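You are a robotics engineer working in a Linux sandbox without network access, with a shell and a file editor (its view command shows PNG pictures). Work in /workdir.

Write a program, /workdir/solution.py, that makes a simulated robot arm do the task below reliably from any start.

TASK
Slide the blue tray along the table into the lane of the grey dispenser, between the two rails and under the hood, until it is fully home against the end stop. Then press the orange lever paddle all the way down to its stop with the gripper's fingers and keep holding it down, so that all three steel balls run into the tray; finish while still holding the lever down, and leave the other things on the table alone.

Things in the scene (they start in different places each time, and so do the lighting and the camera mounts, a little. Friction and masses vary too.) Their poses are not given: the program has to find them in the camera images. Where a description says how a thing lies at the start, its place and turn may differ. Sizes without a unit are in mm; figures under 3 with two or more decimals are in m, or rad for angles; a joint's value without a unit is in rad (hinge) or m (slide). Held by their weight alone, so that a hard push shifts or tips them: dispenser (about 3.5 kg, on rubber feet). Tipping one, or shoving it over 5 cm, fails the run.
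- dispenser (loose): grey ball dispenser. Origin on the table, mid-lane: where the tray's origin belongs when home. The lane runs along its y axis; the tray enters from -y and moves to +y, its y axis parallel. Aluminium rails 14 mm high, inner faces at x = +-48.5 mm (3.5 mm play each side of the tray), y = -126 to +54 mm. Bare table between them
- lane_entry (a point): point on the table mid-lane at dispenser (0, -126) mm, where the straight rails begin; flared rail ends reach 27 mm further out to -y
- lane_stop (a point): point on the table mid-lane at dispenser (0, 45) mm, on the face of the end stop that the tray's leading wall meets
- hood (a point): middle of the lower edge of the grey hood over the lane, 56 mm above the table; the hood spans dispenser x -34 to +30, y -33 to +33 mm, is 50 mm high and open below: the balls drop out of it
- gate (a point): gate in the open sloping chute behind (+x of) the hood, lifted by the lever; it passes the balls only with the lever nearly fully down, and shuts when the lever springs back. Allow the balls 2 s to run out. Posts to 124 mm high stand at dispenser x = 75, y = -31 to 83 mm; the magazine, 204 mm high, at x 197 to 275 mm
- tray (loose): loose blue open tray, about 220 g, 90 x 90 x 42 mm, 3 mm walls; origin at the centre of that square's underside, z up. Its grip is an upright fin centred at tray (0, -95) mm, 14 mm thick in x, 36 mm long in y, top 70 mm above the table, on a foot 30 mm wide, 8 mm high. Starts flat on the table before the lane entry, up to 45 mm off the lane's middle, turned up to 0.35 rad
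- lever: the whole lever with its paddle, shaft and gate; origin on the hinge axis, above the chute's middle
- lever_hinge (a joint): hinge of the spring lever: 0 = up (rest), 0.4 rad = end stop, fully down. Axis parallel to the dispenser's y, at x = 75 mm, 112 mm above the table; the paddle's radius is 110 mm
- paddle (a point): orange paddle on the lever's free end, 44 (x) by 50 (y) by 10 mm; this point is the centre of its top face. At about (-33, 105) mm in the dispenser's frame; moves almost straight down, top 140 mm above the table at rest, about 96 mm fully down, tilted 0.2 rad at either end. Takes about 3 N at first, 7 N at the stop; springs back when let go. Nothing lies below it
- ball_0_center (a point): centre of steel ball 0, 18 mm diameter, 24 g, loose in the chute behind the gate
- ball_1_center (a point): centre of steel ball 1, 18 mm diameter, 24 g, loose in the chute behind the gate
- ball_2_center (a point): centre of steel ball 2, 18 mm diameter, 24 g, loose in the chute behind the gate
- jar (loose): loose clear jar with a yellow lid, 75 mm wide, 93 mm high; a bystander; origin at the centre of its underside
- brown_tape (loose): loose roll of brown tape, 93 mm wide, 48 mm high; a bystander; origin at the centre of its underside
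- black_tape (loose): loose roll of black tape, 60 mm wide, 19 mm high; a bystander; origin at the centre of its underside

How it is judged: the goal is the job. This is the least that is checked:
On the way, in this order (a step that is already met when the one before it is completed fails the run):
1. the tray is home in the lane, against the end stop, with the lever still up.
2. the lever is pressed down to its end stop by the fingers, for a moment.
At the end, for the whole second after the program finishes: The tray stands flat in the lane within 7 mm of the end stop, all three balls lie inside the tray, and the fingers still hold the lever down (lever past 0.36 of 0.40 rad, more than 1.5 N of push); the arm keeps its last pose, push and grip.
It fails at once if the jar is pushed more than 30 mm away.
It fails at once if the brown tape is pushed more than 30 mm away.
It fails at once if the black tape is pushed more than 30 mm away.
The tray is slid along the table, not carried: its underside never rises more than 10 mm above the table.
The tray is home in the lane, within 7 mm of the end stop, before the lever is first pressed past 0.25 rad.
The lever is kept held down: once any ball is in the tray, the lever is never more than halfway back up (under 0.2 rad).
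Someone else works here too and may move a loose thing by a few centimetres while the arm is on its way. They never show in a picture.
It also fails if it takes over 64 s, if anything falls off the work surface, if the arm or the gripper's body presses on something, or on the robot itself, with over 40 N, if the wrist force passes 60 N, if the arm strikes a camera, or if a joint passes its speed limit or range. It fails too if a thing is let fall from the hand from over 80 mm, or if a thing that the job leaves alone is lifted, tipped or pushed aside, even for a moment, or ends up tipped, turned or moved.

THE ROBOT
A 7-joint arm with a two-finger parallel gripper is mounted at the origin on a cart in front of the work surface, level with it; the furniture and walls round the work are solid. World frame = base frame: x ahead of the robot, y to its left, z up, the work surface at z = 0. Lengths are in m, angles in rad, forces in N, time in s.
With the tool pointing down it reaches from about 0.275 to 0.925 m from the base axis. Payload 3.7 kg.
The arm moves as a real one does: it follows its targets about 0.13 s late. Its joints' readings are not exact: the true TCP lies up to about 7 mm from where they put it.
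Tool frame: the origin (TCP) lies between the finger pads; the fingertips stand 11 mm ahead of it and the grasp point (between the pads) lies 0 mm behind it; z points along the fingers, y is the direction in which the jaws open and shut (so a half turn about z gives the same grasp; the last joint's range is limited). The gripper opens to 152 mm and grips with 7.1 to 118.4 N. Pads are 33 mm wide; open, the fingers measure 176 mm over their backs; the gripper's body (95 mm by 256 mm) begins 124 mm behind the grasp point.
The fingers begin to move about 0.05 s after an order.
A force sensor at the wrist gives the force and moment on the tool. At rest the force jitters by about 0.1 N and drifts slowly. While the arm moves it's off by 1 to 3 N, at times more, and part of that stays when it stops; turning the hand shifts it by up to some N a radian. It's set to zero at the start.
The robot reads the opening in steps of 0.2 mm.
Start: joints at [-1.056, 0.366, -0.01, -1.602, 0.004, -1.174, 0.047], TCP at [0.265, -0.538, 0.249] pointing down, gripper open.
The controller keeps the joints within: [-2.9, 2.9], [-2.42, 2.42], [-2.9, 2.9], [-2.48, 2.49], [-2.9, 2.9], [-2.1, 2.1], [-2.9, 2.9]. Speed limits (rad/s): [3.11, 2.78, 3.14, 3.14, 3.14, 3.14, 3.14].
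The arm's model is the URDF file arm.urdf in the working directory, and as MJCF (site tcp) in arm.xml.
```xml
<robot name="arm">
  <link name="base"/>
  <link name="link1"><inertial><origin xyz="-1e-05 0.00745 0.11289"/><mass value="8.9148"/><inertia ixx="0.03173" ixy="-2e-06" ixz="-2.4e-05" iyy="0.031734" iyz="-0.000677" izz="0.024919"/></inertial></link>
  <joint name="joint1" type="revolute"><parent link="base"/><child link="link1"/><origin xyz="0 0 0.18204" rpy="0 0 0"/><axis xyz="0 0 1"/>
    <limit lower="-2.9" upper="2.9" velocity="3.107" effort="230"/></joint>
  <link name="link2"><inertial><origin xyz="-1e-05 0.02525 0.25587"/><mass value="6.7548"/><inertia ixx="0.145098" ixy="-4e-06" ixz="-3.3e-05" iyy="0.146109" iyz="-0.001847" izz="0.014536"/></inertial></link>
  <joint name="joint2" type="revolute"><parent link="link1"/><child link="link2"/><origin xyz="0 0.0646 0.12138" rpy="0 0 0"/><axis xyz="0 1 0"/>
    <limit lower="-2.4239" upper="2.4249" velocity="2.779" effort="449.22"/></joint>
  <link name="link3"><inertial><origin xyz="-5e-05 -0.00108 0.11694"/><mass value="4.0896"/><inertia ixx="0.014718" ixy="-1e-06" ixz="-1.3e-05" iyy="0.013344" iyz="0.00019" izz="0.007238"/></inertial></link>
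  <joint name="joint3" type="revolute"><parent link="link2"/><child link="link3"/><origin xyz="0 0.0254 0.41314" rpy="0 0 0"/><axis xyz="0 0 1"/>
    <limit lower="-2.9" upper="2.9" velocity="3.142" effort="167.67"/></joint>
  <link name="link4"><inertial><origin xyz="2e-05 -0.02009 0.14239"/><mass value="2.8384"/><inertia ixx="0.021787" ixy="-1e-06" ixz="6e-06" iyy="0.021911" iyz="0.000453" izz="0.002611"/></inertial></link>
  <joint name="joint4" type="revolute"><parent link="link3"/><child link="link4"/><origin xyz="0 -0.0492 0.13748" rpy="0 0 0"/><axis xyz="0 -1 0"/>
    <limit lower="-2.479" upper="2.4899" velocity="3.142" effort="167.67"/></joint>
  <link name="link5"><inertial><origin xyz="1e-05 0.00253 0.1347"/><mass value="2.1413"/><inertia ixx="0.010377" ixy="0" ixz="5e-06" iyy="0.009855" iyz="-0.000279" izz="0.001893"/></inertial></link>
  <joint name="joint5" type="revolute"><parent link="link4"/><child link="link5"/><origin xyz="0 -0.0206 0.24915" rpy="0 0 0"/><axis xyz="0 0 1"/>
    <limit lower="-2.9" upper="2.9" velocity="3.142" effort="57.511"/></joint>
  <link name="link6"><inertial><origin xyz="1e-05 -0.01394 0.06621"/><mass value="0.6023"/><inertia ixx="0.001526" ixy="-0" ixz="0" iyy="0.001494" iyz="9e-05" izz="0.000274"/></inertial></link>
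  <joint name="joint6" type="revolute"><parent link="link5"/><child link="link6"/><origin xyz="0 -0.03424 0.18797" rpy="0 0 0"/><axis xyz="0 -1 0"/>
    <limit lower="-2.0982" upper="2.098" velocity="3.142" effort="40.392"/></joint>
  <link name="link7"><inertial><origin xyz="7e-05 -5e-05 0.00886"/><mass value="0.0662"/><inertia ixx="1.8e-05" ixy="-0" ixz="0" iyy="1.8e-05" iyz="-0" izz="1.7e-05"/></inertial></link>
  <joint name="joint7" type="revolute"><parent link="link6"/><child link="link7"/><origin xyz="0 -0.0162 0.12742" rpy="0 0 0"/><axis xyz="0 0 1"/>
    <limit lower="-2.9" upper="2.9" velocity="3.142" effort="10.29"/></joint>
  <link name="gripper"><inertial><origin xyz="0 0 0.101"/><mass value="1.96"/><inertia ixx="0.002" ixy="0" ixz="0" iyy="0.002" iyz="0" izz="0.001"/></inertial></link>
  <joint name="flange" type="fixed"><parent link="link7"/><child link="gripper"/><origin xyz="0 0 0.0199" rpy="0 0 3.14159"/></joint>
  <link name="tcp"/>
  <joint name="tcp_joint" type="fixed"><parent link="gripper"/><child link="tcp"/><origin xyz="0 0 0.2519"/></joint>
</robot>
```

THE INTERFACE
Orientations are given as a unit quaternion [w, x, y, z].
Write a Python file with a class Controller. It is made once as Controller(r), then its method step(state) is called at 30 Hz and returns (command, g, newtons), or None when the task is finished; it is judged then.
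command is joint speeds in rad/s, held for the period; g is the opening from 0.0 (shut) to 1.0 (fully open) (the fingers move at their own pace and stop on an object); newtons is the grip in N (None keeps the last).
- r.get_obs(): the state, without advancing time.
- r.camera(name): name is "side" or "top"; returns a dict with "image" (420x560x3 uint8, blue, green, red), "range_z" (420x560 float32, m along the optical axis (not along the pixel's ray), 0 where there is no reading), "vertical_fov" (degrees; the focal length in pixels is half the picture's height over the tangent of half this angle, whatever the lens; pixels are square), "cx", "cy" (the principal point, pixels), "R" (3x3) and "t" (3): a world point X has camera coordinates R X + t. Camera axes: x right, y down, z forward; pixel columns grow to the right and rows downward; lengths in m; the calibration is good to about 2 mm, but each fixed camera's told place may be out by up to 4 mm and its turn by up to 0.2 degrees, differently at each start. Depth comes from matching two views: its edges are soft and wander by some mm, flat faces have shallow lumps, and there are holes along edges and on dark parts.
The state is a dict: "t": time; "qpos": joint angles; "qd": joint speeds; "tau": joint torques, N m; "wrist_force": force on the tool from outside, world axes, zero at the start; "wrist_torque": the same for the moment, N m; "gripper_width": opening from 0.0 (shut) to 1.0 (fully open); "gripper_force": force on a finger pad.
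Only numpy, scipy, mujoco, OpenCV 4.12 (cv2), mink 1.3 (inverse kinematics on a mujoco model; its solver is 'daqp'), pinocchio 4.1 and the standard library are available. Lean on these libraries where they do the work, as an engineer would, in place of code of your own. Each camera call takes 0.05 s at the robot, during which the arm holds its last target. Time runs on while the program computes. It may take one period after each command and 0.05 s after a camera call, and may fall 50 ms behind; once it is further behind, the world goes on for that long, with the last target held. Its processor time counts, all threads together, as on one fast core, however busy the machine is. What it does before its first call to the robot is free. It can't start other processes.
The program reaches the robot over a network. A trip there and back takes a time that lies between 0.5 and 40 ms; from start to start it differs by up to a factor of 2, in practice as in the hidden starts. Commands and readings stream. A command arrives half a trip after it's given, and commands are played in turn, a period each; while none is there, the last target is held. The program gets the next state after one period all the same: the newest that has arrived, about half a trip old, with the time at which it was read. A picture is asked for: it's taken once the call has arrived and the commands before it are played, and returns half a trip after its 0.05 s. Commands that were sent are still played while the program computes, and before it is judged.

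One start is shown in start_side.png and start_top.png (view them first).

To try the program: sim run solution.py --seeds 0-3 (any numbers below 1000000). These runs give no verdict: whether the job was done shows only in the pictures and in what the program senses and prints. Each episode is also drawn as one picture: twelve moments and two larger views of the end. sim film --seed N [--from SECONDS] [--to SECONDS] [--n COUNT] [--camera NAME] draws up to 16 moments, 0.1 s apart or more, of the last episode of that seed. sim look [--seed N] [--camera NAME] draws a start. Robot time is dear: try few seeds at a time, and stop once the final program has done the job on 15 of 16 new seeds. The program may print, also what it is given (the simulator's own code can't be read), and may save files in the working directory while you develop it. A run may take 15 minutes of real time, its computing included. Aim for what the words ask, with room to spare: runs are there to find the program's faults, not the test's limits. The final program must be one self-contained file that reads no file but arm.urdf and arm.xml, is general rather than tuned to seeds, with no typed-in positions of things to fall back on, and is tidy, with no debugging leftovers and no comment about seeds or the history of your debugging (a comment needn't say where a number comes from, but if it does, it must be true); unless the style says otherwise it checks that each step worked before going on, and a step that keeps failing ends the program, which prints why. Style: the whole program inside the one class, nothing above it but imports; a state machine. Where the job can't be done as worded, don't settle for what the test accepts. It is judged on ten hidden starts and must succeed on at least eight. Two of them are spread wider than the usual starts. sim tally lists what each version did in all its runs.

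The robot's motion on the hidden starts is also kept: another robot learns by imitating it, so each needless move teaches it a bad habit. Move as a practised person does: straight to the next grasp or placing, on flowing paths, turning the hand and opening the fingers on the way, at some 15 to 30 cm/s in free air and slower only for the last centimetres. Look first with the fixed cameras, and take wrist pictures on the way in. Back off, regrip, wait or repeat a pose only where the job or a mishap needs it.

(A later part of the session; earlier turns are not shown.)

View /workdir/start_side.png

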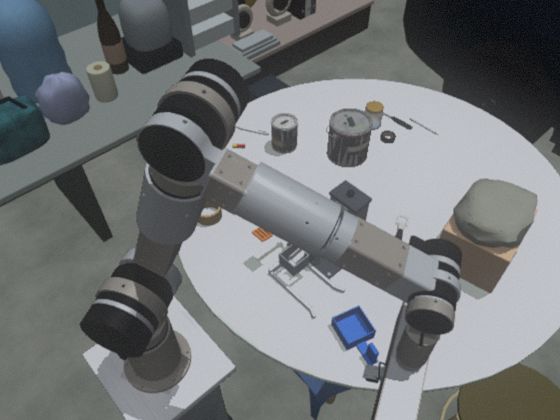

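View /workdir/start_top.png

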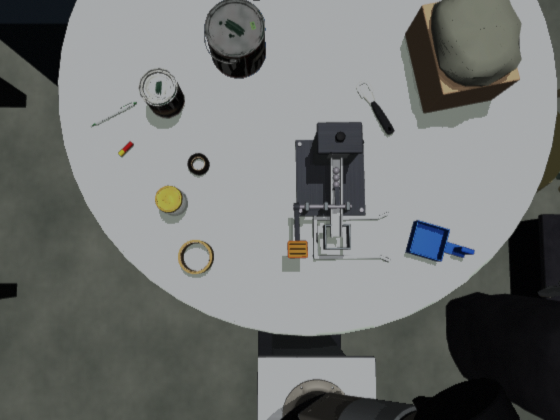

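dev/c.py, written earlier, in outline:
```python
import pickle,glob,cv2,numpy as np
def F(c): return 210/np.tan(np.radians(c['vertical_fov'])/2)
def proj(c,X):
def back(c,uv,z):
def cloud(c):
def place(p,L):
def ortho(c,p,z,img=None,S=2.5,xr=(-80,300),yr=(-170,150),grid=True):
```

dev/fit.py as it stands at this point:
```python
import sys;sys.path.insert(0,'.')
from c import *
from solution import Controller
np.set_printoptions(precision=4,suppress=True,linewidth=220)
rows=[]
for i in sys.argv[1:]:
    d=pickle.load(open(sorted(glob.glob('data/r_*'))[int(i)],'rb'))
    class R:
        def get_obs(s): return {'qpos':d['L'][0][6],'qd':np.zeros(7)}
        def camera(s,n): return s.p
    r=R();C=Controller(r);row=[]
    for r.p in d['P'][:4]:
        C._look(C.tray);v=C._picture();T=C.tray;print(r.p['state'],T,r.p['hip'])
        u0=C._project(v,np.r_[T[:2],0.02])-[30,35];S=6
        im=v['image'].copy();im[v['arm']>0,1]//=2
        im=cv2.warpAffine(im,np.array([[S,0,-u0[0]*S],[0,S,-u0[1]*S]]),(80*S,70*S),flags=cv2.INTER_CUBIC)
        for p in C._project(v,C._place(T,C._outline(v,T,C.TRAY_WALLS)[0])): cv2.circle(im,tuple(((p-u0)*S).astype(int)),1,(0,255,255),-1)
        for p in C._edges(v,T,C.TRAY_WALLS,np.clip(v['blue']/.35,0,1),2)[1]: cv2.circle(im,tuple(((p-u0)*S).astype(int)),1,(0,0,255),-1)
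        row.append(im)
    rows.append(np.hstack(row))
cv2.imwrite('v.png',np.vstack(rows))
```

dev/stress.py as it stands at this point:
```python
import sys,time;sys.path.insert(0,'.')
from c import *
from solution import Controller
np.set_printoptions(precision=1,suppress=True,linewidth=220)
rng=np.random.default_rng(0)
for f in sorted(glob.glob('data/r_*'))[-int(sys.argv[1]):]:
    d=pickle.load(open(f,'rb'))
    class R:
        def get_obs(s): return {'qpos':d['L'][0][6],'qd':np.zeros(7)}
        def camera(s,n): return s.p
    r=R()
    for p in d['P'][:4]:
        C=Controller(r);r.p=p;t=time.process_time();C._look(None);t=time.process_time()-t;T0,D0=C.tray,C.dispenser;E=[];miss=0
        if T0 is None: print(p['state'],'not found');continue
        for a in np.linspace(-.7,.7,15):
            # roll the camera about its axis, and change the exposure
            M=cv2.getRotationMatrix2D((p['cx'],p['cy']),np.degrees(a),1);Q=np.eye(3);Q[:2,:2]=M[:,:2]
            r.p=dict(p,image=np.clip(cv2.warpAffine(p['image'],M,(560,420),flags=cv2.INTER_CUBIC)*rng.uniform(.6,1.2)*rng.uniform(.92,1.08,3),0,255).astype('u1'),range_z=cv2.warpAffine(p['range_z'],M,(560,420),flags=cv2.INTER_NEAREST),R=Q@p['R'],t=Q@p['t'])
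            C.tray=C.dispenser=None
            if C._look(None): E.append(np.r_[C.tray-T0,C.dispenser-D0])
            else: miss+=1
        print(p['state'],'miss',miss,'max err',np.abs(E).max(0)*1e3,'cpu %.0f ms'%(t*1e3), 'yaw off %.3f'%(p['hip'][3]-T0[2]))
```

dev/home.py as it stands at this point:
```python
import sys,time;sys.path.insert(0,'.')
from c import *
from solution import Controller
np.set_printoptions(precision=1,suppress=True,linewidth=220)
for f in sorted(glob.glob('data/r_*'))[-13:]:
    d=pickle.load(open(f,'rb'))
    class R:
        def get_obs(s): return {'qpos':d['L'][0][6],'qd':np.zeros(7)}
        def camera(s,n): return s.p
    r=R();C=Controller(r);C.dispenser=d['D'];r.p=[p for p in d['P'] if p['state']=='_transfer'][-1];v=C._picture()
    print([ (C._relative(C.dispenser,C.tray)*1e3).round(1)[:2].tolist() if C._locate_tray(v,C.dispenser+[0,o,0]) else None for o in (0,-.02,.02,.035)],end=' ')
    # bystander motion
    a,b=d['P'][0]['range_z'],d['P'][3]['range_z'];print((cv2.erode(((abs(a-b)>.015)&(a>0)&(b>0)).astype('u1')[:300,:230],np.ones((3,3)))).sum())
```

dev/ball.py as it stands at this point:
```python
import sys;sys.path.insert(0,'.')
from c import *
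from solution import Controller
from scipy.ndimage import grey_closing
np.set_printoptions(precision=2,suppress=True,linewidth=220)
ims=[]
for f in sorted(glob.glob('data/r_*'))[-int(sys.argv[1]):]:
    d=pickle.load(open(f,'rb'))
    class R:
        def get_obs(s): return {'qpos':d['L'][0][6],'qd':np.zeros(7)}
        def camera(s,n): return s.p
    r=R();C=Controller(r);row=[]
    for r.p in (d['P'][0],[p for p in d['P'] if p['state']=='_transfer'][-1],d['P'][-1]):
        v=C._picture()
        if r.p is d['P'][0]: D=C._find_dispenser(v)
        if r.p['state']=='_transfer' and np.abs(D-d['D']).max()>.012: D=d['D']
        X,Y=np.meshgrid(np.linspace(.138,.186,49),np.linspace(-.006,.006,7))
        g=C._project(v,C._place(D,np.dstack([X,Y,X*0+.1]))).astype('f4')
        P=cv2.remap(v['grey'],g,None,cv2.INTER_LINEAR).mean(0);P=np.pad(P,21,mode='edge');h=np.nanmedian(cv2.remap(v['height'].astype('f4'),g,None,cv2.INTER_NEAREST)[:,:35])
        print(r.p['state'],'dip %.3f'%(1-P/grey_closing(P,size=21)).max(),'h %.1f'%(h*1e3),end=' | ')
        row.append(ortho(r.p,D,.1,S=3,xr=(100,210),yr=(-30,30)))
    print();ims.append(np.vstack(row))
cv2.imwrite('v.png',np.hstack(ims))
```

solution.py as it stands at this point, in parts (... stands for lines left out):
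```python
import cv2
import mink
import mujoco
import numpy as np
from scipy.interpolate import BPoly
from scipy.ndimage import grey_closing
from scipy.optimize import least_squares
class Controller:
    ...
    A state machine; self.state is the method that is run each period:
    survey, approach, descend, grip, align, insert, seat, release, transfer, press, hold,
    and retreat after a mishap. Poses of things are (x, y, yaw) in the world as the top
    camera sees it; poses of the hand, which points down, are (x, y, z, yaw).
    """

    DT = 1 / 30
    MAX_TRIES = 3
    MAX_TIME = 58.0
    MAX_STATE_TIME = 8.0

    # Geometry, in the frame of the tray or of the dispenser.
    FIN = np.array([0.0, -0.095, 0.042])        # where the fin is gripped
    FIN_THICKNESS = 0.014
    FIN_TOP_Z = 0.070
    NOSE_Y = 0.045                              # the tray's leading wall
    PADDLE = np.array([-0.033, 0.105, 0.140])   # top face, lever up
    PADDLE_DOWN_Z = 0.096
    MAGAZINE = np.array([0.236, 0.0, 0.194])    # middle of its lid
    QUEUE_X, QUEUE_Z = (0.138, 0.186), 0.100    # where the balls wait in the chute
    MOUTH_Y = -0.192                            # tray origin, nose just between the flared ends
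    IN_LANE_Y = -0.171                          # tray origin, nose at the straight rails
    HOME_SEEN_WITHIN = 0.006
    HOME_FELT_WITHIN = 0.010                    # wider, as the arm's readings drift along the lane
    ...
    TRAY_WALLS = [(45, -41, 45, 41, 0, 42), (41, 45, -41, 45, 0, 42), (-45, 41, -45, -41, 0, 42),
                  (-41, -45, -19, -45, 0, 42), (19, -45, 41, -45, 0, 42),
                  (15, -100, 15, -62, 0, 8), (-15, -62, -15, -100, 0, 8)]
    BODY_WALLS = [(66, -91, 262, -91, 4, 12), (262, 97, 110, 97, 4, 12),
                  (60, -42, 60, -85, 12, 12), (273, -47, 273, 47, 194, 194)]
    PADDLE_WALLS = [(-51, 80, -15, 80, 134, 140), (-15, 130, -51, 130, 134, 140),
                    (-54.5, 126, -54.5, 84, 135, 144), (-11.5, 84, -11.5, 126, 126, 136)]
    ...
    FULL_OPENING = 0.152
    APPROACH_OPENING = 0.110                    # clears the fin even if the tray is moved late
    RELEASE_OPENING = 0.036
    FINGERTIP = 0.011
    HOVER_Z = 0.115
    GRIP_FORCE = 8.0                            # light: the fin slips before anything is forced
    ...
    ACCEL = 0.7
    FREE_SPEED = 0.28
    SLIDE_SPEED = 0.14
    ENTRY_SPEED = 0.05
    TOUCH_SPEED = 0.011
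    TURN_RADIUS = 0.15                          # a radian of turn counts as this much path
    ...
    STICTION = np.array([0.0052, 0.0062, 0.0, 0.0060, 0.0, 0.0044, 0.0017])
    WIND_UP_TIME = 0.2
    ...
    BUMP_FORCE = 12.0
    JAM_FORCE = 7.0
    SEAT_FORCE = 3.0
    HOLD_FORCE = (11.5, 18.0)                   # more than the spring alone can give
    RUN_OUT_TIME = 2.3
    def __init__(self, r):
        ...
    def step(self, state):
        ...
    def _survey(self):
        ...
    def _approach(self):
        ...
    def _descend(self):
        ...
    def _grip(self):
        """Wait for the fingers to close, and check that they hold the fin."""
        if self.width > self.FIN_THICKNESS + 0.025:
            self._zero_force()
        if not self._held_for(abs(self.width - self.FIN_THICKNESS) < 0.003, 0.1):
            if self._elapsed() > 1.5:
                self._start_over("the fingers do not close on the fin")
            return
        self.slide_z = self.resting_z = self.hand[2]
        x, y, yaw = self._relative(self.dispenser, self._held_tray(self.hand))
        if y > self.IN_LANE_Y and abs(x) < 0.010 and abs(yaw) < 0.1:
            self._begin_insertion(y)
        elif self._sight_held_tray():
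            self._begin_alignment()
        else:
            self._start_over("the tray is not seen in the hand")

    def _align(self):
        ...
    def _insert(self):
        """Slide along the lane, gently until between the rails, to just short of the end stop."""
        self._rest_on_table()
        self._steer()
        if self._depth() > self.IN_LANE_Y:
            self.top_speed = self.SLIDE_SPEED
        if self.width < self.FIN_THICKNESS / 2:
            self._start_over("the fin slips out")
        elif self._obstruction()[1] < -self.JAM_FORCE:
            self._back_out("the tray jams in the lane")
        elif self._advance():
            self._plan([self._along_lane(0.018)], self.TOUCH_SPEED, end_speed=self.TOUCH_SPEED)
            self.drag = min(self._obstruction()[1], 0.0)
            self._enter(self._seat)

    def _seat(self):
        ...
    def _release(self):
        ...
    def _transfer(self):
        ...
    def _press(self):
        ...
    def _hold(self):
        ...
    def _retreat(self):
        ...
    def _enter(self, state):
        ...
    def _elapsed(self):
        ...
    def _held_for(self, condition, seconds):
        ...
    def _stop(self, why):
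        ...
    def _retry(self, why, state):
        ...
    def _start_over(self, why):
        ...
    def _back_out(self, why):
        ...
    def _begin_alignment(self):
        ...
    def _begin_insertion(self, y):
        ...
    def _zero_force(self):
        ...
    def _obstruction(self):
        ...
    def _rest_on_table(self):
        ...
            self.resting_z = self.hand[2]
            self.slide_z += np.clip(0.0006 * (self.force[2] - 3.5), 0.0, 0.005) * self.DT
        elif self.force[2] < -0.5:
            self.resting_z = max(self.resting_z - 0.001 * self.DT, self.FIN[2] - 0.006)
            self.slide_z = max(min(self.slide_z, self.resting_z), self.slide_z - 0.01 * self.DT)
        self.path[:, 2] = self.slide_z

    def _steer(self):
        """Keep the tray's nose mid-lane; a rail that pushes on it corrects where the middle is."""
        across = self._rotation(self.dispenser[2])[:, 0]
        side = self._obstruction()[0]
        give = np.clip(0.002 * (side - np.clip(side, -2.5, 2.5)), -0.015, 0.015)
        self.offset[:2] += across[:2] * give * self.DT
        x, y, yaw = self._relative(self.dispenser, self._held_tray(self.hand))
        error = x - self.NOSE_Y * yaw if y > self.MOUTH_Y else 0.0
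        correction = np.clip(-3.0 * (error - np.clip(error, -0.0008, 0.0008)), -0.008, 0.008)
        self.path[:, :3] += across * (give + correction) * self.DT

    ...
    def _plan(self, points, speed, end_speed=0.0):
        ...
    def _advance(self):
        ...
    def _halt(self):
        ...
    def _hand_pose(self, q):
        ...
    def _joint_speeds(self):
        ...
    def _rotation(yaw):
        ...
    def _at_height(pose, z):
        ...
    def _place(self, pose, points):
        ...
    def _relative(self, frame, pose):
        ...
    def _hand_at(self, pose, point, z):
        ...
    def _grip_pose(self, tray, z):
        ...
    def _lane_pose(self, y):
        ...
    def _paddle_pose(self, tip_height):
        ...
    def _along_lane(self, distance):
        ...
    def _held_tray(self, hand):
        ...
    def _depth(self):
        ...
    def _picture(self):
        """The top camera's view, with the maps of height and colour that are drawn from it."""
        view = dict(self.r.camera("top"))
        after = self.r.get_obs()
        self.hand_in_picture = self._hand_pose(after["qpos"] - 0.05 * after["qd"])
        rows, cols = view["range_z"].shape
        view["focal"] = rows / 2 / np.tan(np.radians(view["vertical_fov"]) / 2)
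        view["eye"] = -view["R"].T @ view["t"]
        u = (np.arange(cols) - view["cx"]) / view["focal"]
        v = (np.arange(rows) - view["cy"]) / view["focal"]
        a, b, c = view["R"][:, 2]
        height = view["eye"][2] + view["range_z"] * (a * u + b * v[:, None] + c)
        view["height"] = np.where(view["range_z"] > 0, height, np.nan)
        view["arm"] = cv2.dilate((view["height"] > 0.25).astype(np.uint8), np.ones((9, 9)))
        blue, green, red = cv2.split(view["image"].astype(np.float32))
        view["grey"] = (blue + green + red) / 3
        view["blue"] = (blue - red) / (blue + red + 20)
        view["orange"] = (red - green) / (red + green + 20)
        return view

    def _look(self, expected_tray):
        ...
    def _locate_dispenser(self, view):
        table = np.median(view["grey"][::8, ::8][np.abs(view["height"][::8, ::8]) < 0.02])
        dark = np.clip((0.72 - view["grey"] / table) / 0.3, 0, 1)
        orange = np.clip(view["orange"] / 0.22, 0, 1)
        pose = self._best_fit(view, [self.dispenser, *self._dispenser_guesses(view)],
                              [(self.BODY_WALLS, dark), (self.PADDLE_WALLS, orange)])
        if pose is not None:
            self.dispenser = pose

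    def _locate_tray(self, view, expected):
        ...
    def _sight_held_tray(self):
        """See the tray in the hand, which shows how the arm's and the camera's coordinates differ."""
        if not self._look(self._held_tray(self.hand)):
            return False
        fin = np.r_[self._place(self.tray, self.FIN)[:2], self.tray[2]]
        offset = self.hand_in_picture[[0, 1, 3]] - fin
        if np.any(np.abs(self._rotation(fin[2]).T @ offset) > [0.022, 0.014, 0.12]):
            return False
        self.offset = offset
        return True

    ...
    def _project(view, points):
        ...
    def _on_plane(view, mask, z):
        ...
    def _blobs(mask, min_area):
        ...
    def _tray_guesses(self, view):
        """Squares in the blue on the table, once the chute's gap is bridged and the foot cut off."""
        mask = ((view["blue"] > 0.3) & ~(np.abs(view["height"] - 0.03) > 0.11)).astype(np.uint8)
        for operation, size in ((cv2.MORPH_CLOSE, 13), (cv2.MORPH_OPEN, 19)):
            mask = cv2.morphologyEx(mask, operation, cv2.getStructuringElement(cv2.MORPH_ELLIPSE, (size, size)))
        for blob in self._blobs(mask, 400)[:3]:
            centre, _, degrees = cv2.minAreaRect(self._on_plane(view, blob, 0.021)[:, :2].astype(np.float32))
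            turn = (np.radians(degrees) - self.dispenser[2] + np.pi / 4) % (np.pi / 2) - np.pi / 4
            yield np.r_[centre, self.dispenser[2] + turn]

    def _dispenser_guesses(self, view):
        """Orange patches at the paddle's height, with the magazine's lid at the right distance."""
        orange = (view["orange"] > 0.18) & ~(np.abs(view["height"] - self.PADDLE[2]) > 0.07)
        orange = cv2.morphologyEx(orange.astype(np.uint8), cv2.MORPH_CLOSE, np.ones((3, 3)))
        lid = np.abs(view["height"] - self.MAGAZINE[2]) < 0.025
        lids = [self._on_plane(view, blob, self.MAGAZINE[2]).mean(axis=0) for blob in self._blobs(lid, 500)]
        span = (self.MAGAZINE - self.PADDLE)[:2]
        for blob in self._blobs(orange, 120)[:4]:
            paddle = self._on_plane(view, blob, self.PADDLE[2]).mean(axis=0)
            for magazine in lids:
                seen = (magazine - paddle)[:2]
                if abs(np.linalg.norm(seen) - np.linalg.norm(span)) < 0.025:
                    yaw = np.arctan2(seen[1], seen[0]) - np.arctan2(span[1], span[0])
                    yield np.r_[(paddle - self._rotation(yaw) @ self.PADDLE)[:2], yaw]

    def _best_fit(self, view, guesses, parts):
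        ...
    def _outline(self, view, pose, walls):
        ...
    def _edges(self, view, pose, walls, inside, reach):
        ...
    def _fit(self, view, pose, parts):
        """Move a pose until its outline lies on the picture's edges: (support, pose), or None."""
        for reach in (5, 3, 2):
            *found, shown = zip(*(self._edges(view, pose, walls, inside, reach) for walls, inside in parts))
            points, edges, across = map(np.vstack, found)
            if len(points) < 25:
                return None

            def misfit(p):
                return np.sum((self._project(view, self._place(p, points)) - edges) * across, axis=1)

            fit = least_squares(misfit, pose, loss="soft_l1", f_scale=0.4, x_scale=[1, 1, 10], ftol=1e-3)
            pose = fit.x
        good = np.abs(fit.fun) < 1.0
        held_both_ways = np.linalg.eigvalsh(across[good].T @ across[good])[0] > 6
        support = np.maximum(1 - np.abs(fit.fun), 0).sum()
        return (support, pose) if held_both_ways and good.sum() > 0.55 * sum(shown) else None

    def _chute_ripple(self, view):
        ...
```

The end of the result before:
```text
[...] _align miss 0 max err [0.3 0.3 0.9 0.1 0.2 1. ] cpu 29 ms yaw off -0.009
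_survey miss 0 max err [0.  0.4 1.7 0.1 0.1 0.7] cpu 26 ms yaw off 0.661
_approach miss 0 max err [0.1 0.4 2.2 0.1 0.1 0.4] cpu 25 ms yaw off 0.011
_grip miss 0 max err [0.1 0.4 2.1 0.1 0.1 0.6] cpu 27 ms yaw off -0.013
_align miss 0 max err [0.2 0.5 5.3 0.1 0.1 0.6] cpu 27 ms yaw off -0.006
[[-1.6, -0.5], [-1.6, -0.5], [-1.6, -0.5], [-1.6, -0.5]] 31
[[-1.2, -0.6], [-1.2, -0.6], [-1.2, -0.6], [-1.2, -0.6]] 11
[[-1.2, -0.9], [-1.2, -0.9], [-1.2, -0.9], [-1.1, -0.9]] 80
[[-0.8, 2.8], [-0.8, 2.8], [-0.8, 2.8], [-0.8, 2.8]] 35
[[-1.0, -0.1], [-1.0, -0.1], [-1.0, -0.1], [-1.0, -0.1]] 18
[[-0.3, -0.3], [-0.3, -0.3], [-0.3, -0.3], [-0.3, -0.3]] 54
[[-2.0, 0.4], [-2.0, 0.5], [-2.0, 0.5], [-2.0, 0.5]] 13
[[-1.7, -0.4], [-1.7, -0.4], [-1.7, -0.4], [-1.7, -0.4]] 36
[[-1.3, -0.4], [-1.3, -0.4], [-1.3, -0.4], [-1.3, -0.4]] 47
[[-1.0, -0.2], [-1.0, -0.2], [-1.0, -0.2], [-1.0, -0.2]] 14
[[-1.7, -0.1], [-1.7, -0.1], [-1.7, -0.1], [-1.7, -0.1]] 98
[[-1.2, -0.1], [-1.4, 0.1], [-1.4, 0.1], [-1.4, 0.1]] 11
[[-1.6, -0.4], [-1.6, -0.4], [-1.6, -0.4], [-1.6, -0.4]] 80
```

```bash
cd /workdir; cat > dev/col.py <<'E'
import sys,time;sys.path.insert(0,'.')
from c import *
from solution import Controller
np.set_printoptions(precision=2,suppress=True,linewidth=220)
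for f in sorted(glob.glob('data/r_*'))[-13:-3]:
    d=pickle.load(open(f,'rb'))
    class R:
        def get_obs(s): return {'qpos':d['L'][0][6],'qd':np.zeros(7)}
        def camera(s,n): return s.p
    r=R();C=Controller(r);r.p=d['P'][0];C._look(None);v=C._picture()
    def S(k,pose,x,y,z):
        X,Y=np.meshgrid(np.linspace(*x,12),np.linspace(*y,12));return cv2.remap(v[k].astype('f4'),C._project(v,C._place(pose,np.dstack([X,Y,X*0+z]))).astype('f4'),None,1)
    tb=np.abs(v['height'])<.02;T=np.median(v['grey'][tb])
    print('table',T.round(),np.median(v['blue'][tb]).round(2),np.median(v['orange'][tb]).round(2),'blue',np.percentile(S('blue',C.tray,(-.04,.04),(-.04,.04),.02),[5,50,95]),'orange',np.percentile(S('orange',C.dispenser,(-.05,-.015),(.085,.125),.14),[5,50,95]),'plate',np.percentile(S('grey',C.dispenser,(.1,.19),(-.085,-.05),.012),[50,95])/T,'lid',np.median(S('grey',C.dispenser,(.255,.27),(-.04,.04),.194))/T, 'lid h',np.nanmedian(S('height',C.dispenser,(.21,.26),(-.04,.04),.194)).round(3),np.median(v['height'][tb]).round(3))
E
python3 dev/col.py; python3 dev/fit.py -7 -6 -4 >/dev/null
```

View /workdir/v.png

```text
table 183.0 -0.01 -0.02 blue [0.56 0.59 0.6 ] orange [0.3  0.32 0.33] plate [0.34 0.35] lid 0.3188459 lid h 0.198 0.008
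table 186.0 -0.03 -0.01 blue [0.53 0.56 0.57] orange [0.3  0.32 0.33] plate [0.36 0.37] lid 0.33973855 lid h 0.191 0.002
table 188.0 -0.0 -0.02 blue [0.47 0.48 0.51] orange [0.31 0.33 0.34] plate [0.34 0.35] lid 0.31348002 lid h 0.194 0.003
table 190.0 -0.01 -0.02 blue [0.53 0.59 0.6 ] orange [0.31 0.33 0.34] plate [0.15 0.31] lid 0.30940756 lid h 0.196 0.008
table 187.0 0.01 -0.01 blue [0.55 0.56 0.58] orange [0.25 0.27 0.28] plate [0.36 0.37] lid 0.3385173 lid h 0.189 0.001
table 199.0 0.02 -0.01 blue [0.52 0.55 0.56] orange [0.26 0.27 0.29] plate [0.33 0.35] lid 0.3081112 lid h 0.179 -0.012
table 175.0 -0.01 -0.0 blue [0.54 0.57 0.58] orange [0.25 0.27 0.29] plate [0.33 0.34] lid 0.30003485 lid h 0.191 -0.0
table 172.0 -0.0 0.01 blue [0.19 0.44 0.45] orange [0.15 0.18 0.2 ] plate [0.42 0.43] lid 0.41493145 lid h 0.188 -0.0
table 192.0 0.02 -0.01 blue [0.52 0.56 0.57] orange [0.22 0.23 0.25] plate [0.33 0.34] lid 0.31377324 lid h 0.199 0.008
table 193.0 -0.01 0.0 blue [0.51 0.51 0.53] orange [0.18 0.2  0.23] plate [0.34 0.35] lid 0.3349542 lid h 0.203 0.014
```

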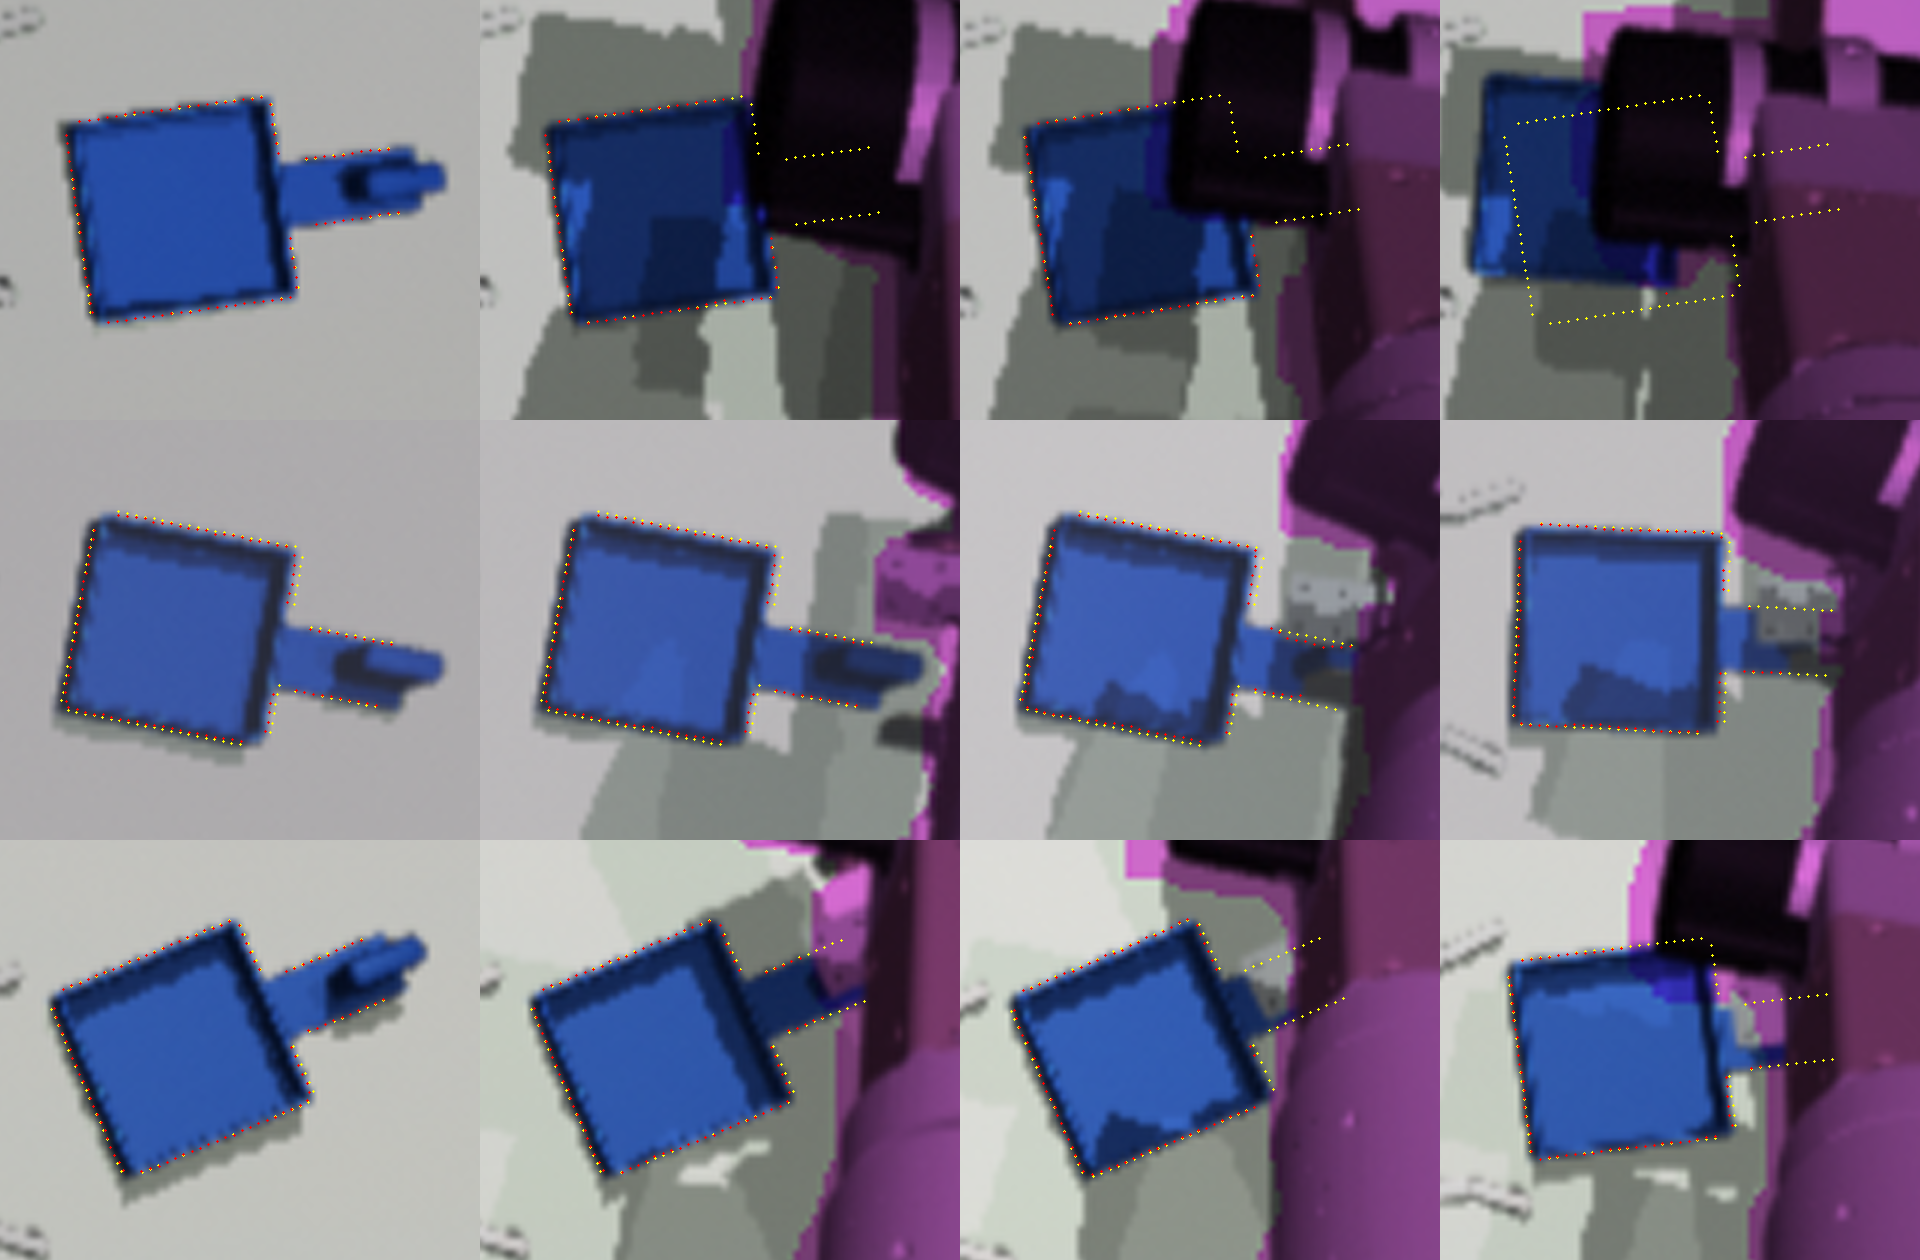

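```bash
cd /workdir; python3 - <<'E'
s=open('solution.py').read()
def R(a,b,n=1):
    global s
    assert s.count(a)==n,(a,s.count(a)); s=s.replace(a,b)
R('''np.ones((9, 9)))
        blue, green, red = cv2.split(view["image"].astype(np.float32))
        view["grey"] = (blue + green + red) / 3
        view["blue"] = (blue - red) / (blue + red + 20)
        view["orange"] = (red - green) / (red + green + 20)
''','''np.ones((5, 5)))

        # Colours are scaled so that black is 0 and the table 1, whatever the light and haze.
        sample = view["image"][::6, ::6]
        black = np.percentile(sample.reshape(-1, 3), 0.5, axis=0)
        table = np.median(sample[np.abs(view["height"][::6, ::6]) < 0.025], axis=0)
        scaled = (view["image"] - black.astype(np.float32)) / (table - black).astype(np.float32)
        blue, green, red = cv2.split(np.maximum(scaled, 0))
        view["grey"] = (blue + green + red) / 3
        view["blue"] = (blue - red) / (blue + red + 0.1)
        view["orange"] = (red - green) / (red + green + 0.1)
''')
R('''        table = np.median(view["grey"][::8, ::8][np.abs(view["height"][::8, ::8]) < 0.02])
        dark = np.clip((0.72 - view["grey"] / table) / 0.3, 0, 1)''','''        dark = np.clip((0.7 - view["grey"]) / 0.3, 0, 1)''')
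R('(view["blue"] > 0.3)','(view["blue"] > 0.22)')
R('(view["orange"] > 0.18) & ~(np.abs(view["height"] - self.PADDLE[2]) > 0.07)','(view["orange"] > 0.13) & ~(np.abs(view["height"] - self.PADDLE[2]) > 0.035)')
R("self._blobs(orange, 120)","self._blobs(orange, 80)")
R('self.MAGAZINE[2]) < 0.025','self.MAGAZINE[2]) < 0.035')
R("(cv2.MORPH_OPEN, 19)","(cv2.MORPH_OPEN, 15)")
R('''        for blob in self._blobs(mask, 400)[:3]:
            centre, _, degrees = cv2.minAreaRect(self._on_plane(view, blob, 0.021)[:, :2].astype(np.float32))
            turn = (np.radians(degrees) - self.dispenser[2] + np.pi / 4) % (np.pi / 2) - np.pi / 4
            yield np.r_[centre, self.dispenser[2] + turn]
''','''        for blob in self._blobs(mask, 250)[:2]:
            points = self._on_plane(view, blob, 0.021)[:, :2].astype(np.float32)
            centre, _, degrees = cv2.minAreaRect(points)
            turn = (np.radians(degrees) - self.dispenser[2] + np.pi / 4) % (np.pi / 2) - np.pi / 4
            pose = np.r_[centre, self.dispenser[2] + turn]
            yield pose
            ahead = self._rotation(pose[2])[:, 1]
            hidden = self.NOSE_Y - np.max((points - centre) @ ahead[:2])
            if hidden > 0.004:                  # the wrist covers its rear
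                yield pose - hidden * ahead
''')
R("if len(points) < 25:","if len(points) < 20:")
R("[0] > 6\n","[0] > 4\n")
R('''        """See the tray in the hand, which shows how the arm's and the camera's coordinates differ."""
        if not self._look(self._held_tray(self.hand)):
            return False
''','''        """The tray in the hand shows how the arm's and the camera's coordinates differ.

        False if the tray is seen out of place. If the wrist hides it, the offset stays as it is.
        """
        if not self._look(self._held_tray(self.hand)):
            return True
''')
R('"the tray is not seen in the hand"','"the tray sits badly in the hand"')
R('''            self._back_out("the tray jams in the lane")''','''            self._shift_aim(np.clip(0.002 * self._obstruction()[0], -0.004, 0.004))
            self._back_out("the tray jams in the lane")''')
R('''        self.offset[:2] += across[:2] * give * self.DT
''','''        self._shift_aim(give * self.DT)
''')
R('''    def _steer(self):''','''    def _shift_aim(self, distance):
        self.offset[:2] += self._rotation(self.dispenser[2])[:2, 0] * distance

    def _steer(self):''')
R("MAX_TRIES = 3","MAX_TRIES = 4")
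open('solution.py','w').write(s)
E
sed -i "s|,T=np.median(v\['grey'\]\[tb\])||" dev/col.py; python3 dev/col.py;python3 dev/stress.py 13 | cut -c1-90; python3 dev/home.py; python3 dev/ball.py 13
```

```text
table 1.0 0.0 -0.0 blue [0.62 0.63 0.65] orange [0.33 0.35 0.36] plate [0.32 0.33] lid 0.29863155 lid h 0.198 0.008
table 1.0 -0.0 0.0 blue [0.58 0.6  0.61] orange [0.32 0.34 0.35] plate [0.34 0.36] lid 0.32830575 lid h 0.191 0.002
table 1.0 0.0 -0.0 blue [0.49 0.51 0.57] orange [0.34 0.35 0.37] plate [0.33 0.34] lid 0.2988047 lid h 0.194 0.003
table 1.0 0.0 -0.0 blue [0.59 0.63 0.64] orange [0.33 0.36 0.36] plate [0.13 0.3 ] lid 0.29490834 lid h 0.196 0.008
table 1.0 0.0 0.0 blue [0.56 0.57 0.59] orange [0.26 0.28 0.29] plate [0.35 0.36] lid 0.33007762 lid h 0.189 0.001
table 1.0 0.0 -0.0 blue [0.53 0.54 0.57] orange [0.27 0.28 0.3 ] plate [0.33 0.34] lid 0.3010776 lid h 0.179 -0.012
table 1.0 0.0 0.0 blue [0.58 0.59 0.61] orange [0.27 0.28 0.31] plate [0.33 0.33] lid 0.29199705 lid h 0.191 -0.0
table 1.0 -0.0 0.0 blue [0.21 0.46 0.47] orange [0.15 0.18 0.21] plate [0.4  0.41] lid 0.39856857 lid h 0.188 -0.0
table 1.0 0.0 0.0 blue [0.54 0.56 0.58] orange [0.24 0.25 0.27] plate [0.32 0.33] lid 0.30661213 lid h 0.199 0.008
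table 1.0 0.0 -0.0 blue [0.52 0.53 0.55] orange [0.18 0.2  0.23] plate [0.33 0.34] lid 0.32702756 lid h 0.203 0.014
_survey miss 0 max err [0.1 0.  0.8 0.1 0.2 0.3] cpu 41 ms yaw off 0.492
_approach miss 0 max err [0.1 0.  0.9 0.1 0.2 0.4] cpu 37 ms yaw off 0.009
_grip miss 0 max err [0.1 0.1 2.1 0.1 0.1 0.4] cpu 34 ms yaw off -0.012
_align miss 0 max err [0.1 0.1 1.6 0.1 0.1 0.4] cpu 30 ms yaw off -0.011
_survey miss 0 max err [0.  0.1 0.7 0.1 0.1 0.4] cpu 30 ms yaw off 0.338
_approach miss 0 max err [0.1 0.1 1.2 0.1 0.  0.4] cpu 31 ms yaw off 0.010
_grip miss 0 max err [0.1 0.2 2.  0.1 0.1 0.4] cpu 31 ms yaw off -0.010
_align miss 0 max err [0.1 0.1 1.1 0.1 0.  0.3] cpu 28 ms yaw off -0.009
_survey miss 0 max err [0.1 0.1 1.8 0.1 0.1 0.7] cpu 34 ms yaw off 0.661
_approach miss 0 max err [0.1 0.1 1.1 0.1 0.  0.7] cpu 32 ms yaw off 0.012
_grip miss 0 max err [0.  0.1 1.2 0.1 0.  0.7] cpu 34 ms yaw off -0.013
_align miss 0 max err [0.  0.2 3.2 0.1 0.1 0.7] cpu 33 ms yaw off -0.008
_survey miss 0 max err [0.1 0.1 1.2 0.1 0.1 0.7] cpu 33 ms yaw off 0.936
_approach miss 0 max err [0.1 0.1 1.3 0.1 0.1 0.7] cpu 31 ms yaw off 0.049
_grip miss 0 max err [0.1 0.2 2.6 0.1 0.1 0.7] cpu 40 ms yaw off 0.001
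_align miss 0 max err [0.1 0.1 1.9 0.1 0.1 0.8] cpu 31 ms yaw off -0.008
_survey miss 0 max err [0.1 0.1 1.  0.1 0.1 0.3] cpu 33 ms yaw off 0.859
_approach miss 0 max err [0.1 0.1 2.1 0.1 0.1 0.3] cpu 31 ms yaw off 0.012
_grip miss 0 max err [0.1 0.1 2.2 0.1 0.1 0.3] cpu 35 ms yaw off -0.005
_align miss 0 max err [0.2 0.1 4.2 0.1 0.1 0.3] cpu 33 ms yaw off -0.005
_survey miss 0 max err [0.1 0.1 2.5 0.  0.1 0.3] cpu 30 ms yaw off 0.867
_approach miss 0 max err [0.1 0.1 2.4 0.1 0.1 0.3] cpu 30 ms yaw off 0.016
_grip miss 0 max err [0.3 0.2 1.9 0.1 0.1 0.2] cpu 31 ms yaw off 0.005
_align miss 0 max err [0.1 0.2 5.9 0.1 0.  0.2] cpu 31 ms yaw off -0.010
_survey miss 0 max err [0.1 0.1 1.  0.1 0.1 0.3] cpu 31 ms yaw off 0.338
_approach miss 0 max err [0.1 0.1 2.1 0.1 0.1 0.3] cpu 29 ms yaw off 0.007
_grip miss 0 max err [0.1 0.1 2.7 0.1 0.1 0.2] cpu 34 ms yaw off -0.016
_align miss 0 max err [0.1 0.1 3.3 0.1 0.1 0.3] cpu 35 ms yaw off -0.014
_survey miss 0 max err [0.1 0.1 0.9 0.1 0.  0.4] cpu 33 ms yaw off 0.631
_approach miss 0 max err [0.1 0.1 1.  0.1 0.1 0.3] cpu 35 ms yaw off 0.010
_grip miss 0 max err [0.1 0.1 1.1 0.1 0.  0.3] cpu 32 ms yaw off 0.009
_align miss 0 max err [0.1 0.2 3.4 0.1 0.1 0.3] cpu 38 ms yaw off -0.011
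_survey miss 0 max err [0.1 0.1 1.  0.1 0.  0.2] cpu 36 ms yaw off 0.434
_approach miss 0 max err [0.1 0.1 0.7 0.1 0.  0.2] cpu 32 ms yaw off 0.009
_grip miss 0 max err [0.1 0.1 1.8 0.1 0.  0.2] cpu 34 ms yaw off -0.007
_align miss 0 max err [0.1 0.1 1.1 0.1 0.  0.2] cpu 35 ms yaw off -0.013
_survey miss 0 max err [0.1 0.1 1.  0.1 0.1 0.5] cpu 34 ms yaw off 0.051
_approach miss 0 max err [0.1 0.2 1.4 0.1 0.1 0.5] cpu 37 ms yaw off 0.006
_grip miss 0 max err [0.1 0.2 2.8 0.1 0.1 0.4] cpu 33 ms yaw off -0.010
_align miss 0 max err [0.1 0.1 1.9 0.1 0.1 0.5] cpu 32 ms yaw off -0.011
_survey miss 0 max err [0.1 0.  0.7 0.1 0.1 0.3] cpu 31 ms yaw off 0.492
_approach miss 0 max err [0.1 0.  0.9 0.1 0.1 0.4] cpu 30 ms yaw off 0.158
_grip miss 0 max err [0.1 0.1 0.8 0.1 0.1 0.5] cpu 31 ms yaw off -0.014
_align miss 0 max err [0.1 0.2 1.9 0.1 0.1 0.4] cpu 34 ms yaw off -0.008
_survey miss 0 max err [0.  0.1 1.  0.1 0.  0.5] cpu 38 ms yaw off 0.338
_approach miss 0 max err [0.1 0.1 1.3 0.1 0.  0.4] cpu 29 ms yaw off 0.010
_grip miss 0 max err [0.1 0.2 1.2 0.1 0.  0.3] cpu 31 ms yaw off -0.009
_align miss 0 max err [0.1 0.2 1.2 0.1 0.1 0.3] cpu 30 ms yaw off -0.009
_survey miss 0 max err [0.1 0.1 1.9 0.1 0.1 0.7] cpu 27 ms yaw off 0.661
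_approach miss 0 max err [0.1 0.1 1.2 0.1 0.  0.8] cpu 53 ms yaw off 0.011
_grip miss 0 max err [0.  0.1 1.  0.1 0.  0.7] cpu 28 ms yaw off -0.013
_align miss 0 max err [0.1 0.2 2.8 0.1 0.1 0.7] cpu 26 ms yaw off -0.007
[[-1.7, -0.4], [-1.7, -0.4], [-1.7, -0.4], [-1.7, -0.4]] 31
[[-1.2, -0.5], [-1.2, -0.5], [-1.2, -0.5], [-1.2, -0.5]] 11
[[-1.2, -0.9], [-1.2, -0.9], [-1.2, -0.9], [-1.1, -0.9]] 80
[[-0.9, 2.8], [-0.9, 2.8], [-0.9, 2.8], [-0.9, 2.8]] 35
[[-1.0, -0.1], [-1.0, -0.1], [-1.0, -0.1], [-1.0, -0.1]] 18
[[-0.3, -0.3], [-0.3, -0.3], [-0.3, -0.3], [-0.3, -0.3]] 54
[[-2.0, 0.4], [-2.0, 0.4], [-2.0, 0.4], [-2.0, 0.4]] 13
[[-1.8, -0.4], [-1.8, -0.4], [-1.8, -0.4], [-1.8, -0.4]] 36
[[-1.2, -1.1], [-1.2, -1.1], [-1.2, -1.1], [-1.2, -1.1]] 47
[[-1.0, -0.2], [-1.0, -0.2], [-1.0, -0.2], [-1.0, -0.2]] 14
[[-1.7, -0.1], [-1.7, -0.1], [-1.7, -0.1], [-1.7, -0.1]] 98
[[-1.2, -0.0], [-1.2, -0.0], [-1.2, -0.0], [-1.2, -0.0]] 11
[[-1.6, -0.4], [-1.6, -0.4], [-1.6, -0.4], [-1.6, -0.4]] 80
Traceback (most recent call last):
  File "/workdir/dev/ball.py", line 15, in <module>
    if r.p is d['P'][0]: D=C._find_dispenser(v)
                           ^^^^^^^^^^^^^^^^^
AttributeError: 'Controller' object has no attribute '_find_dispenser'
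```

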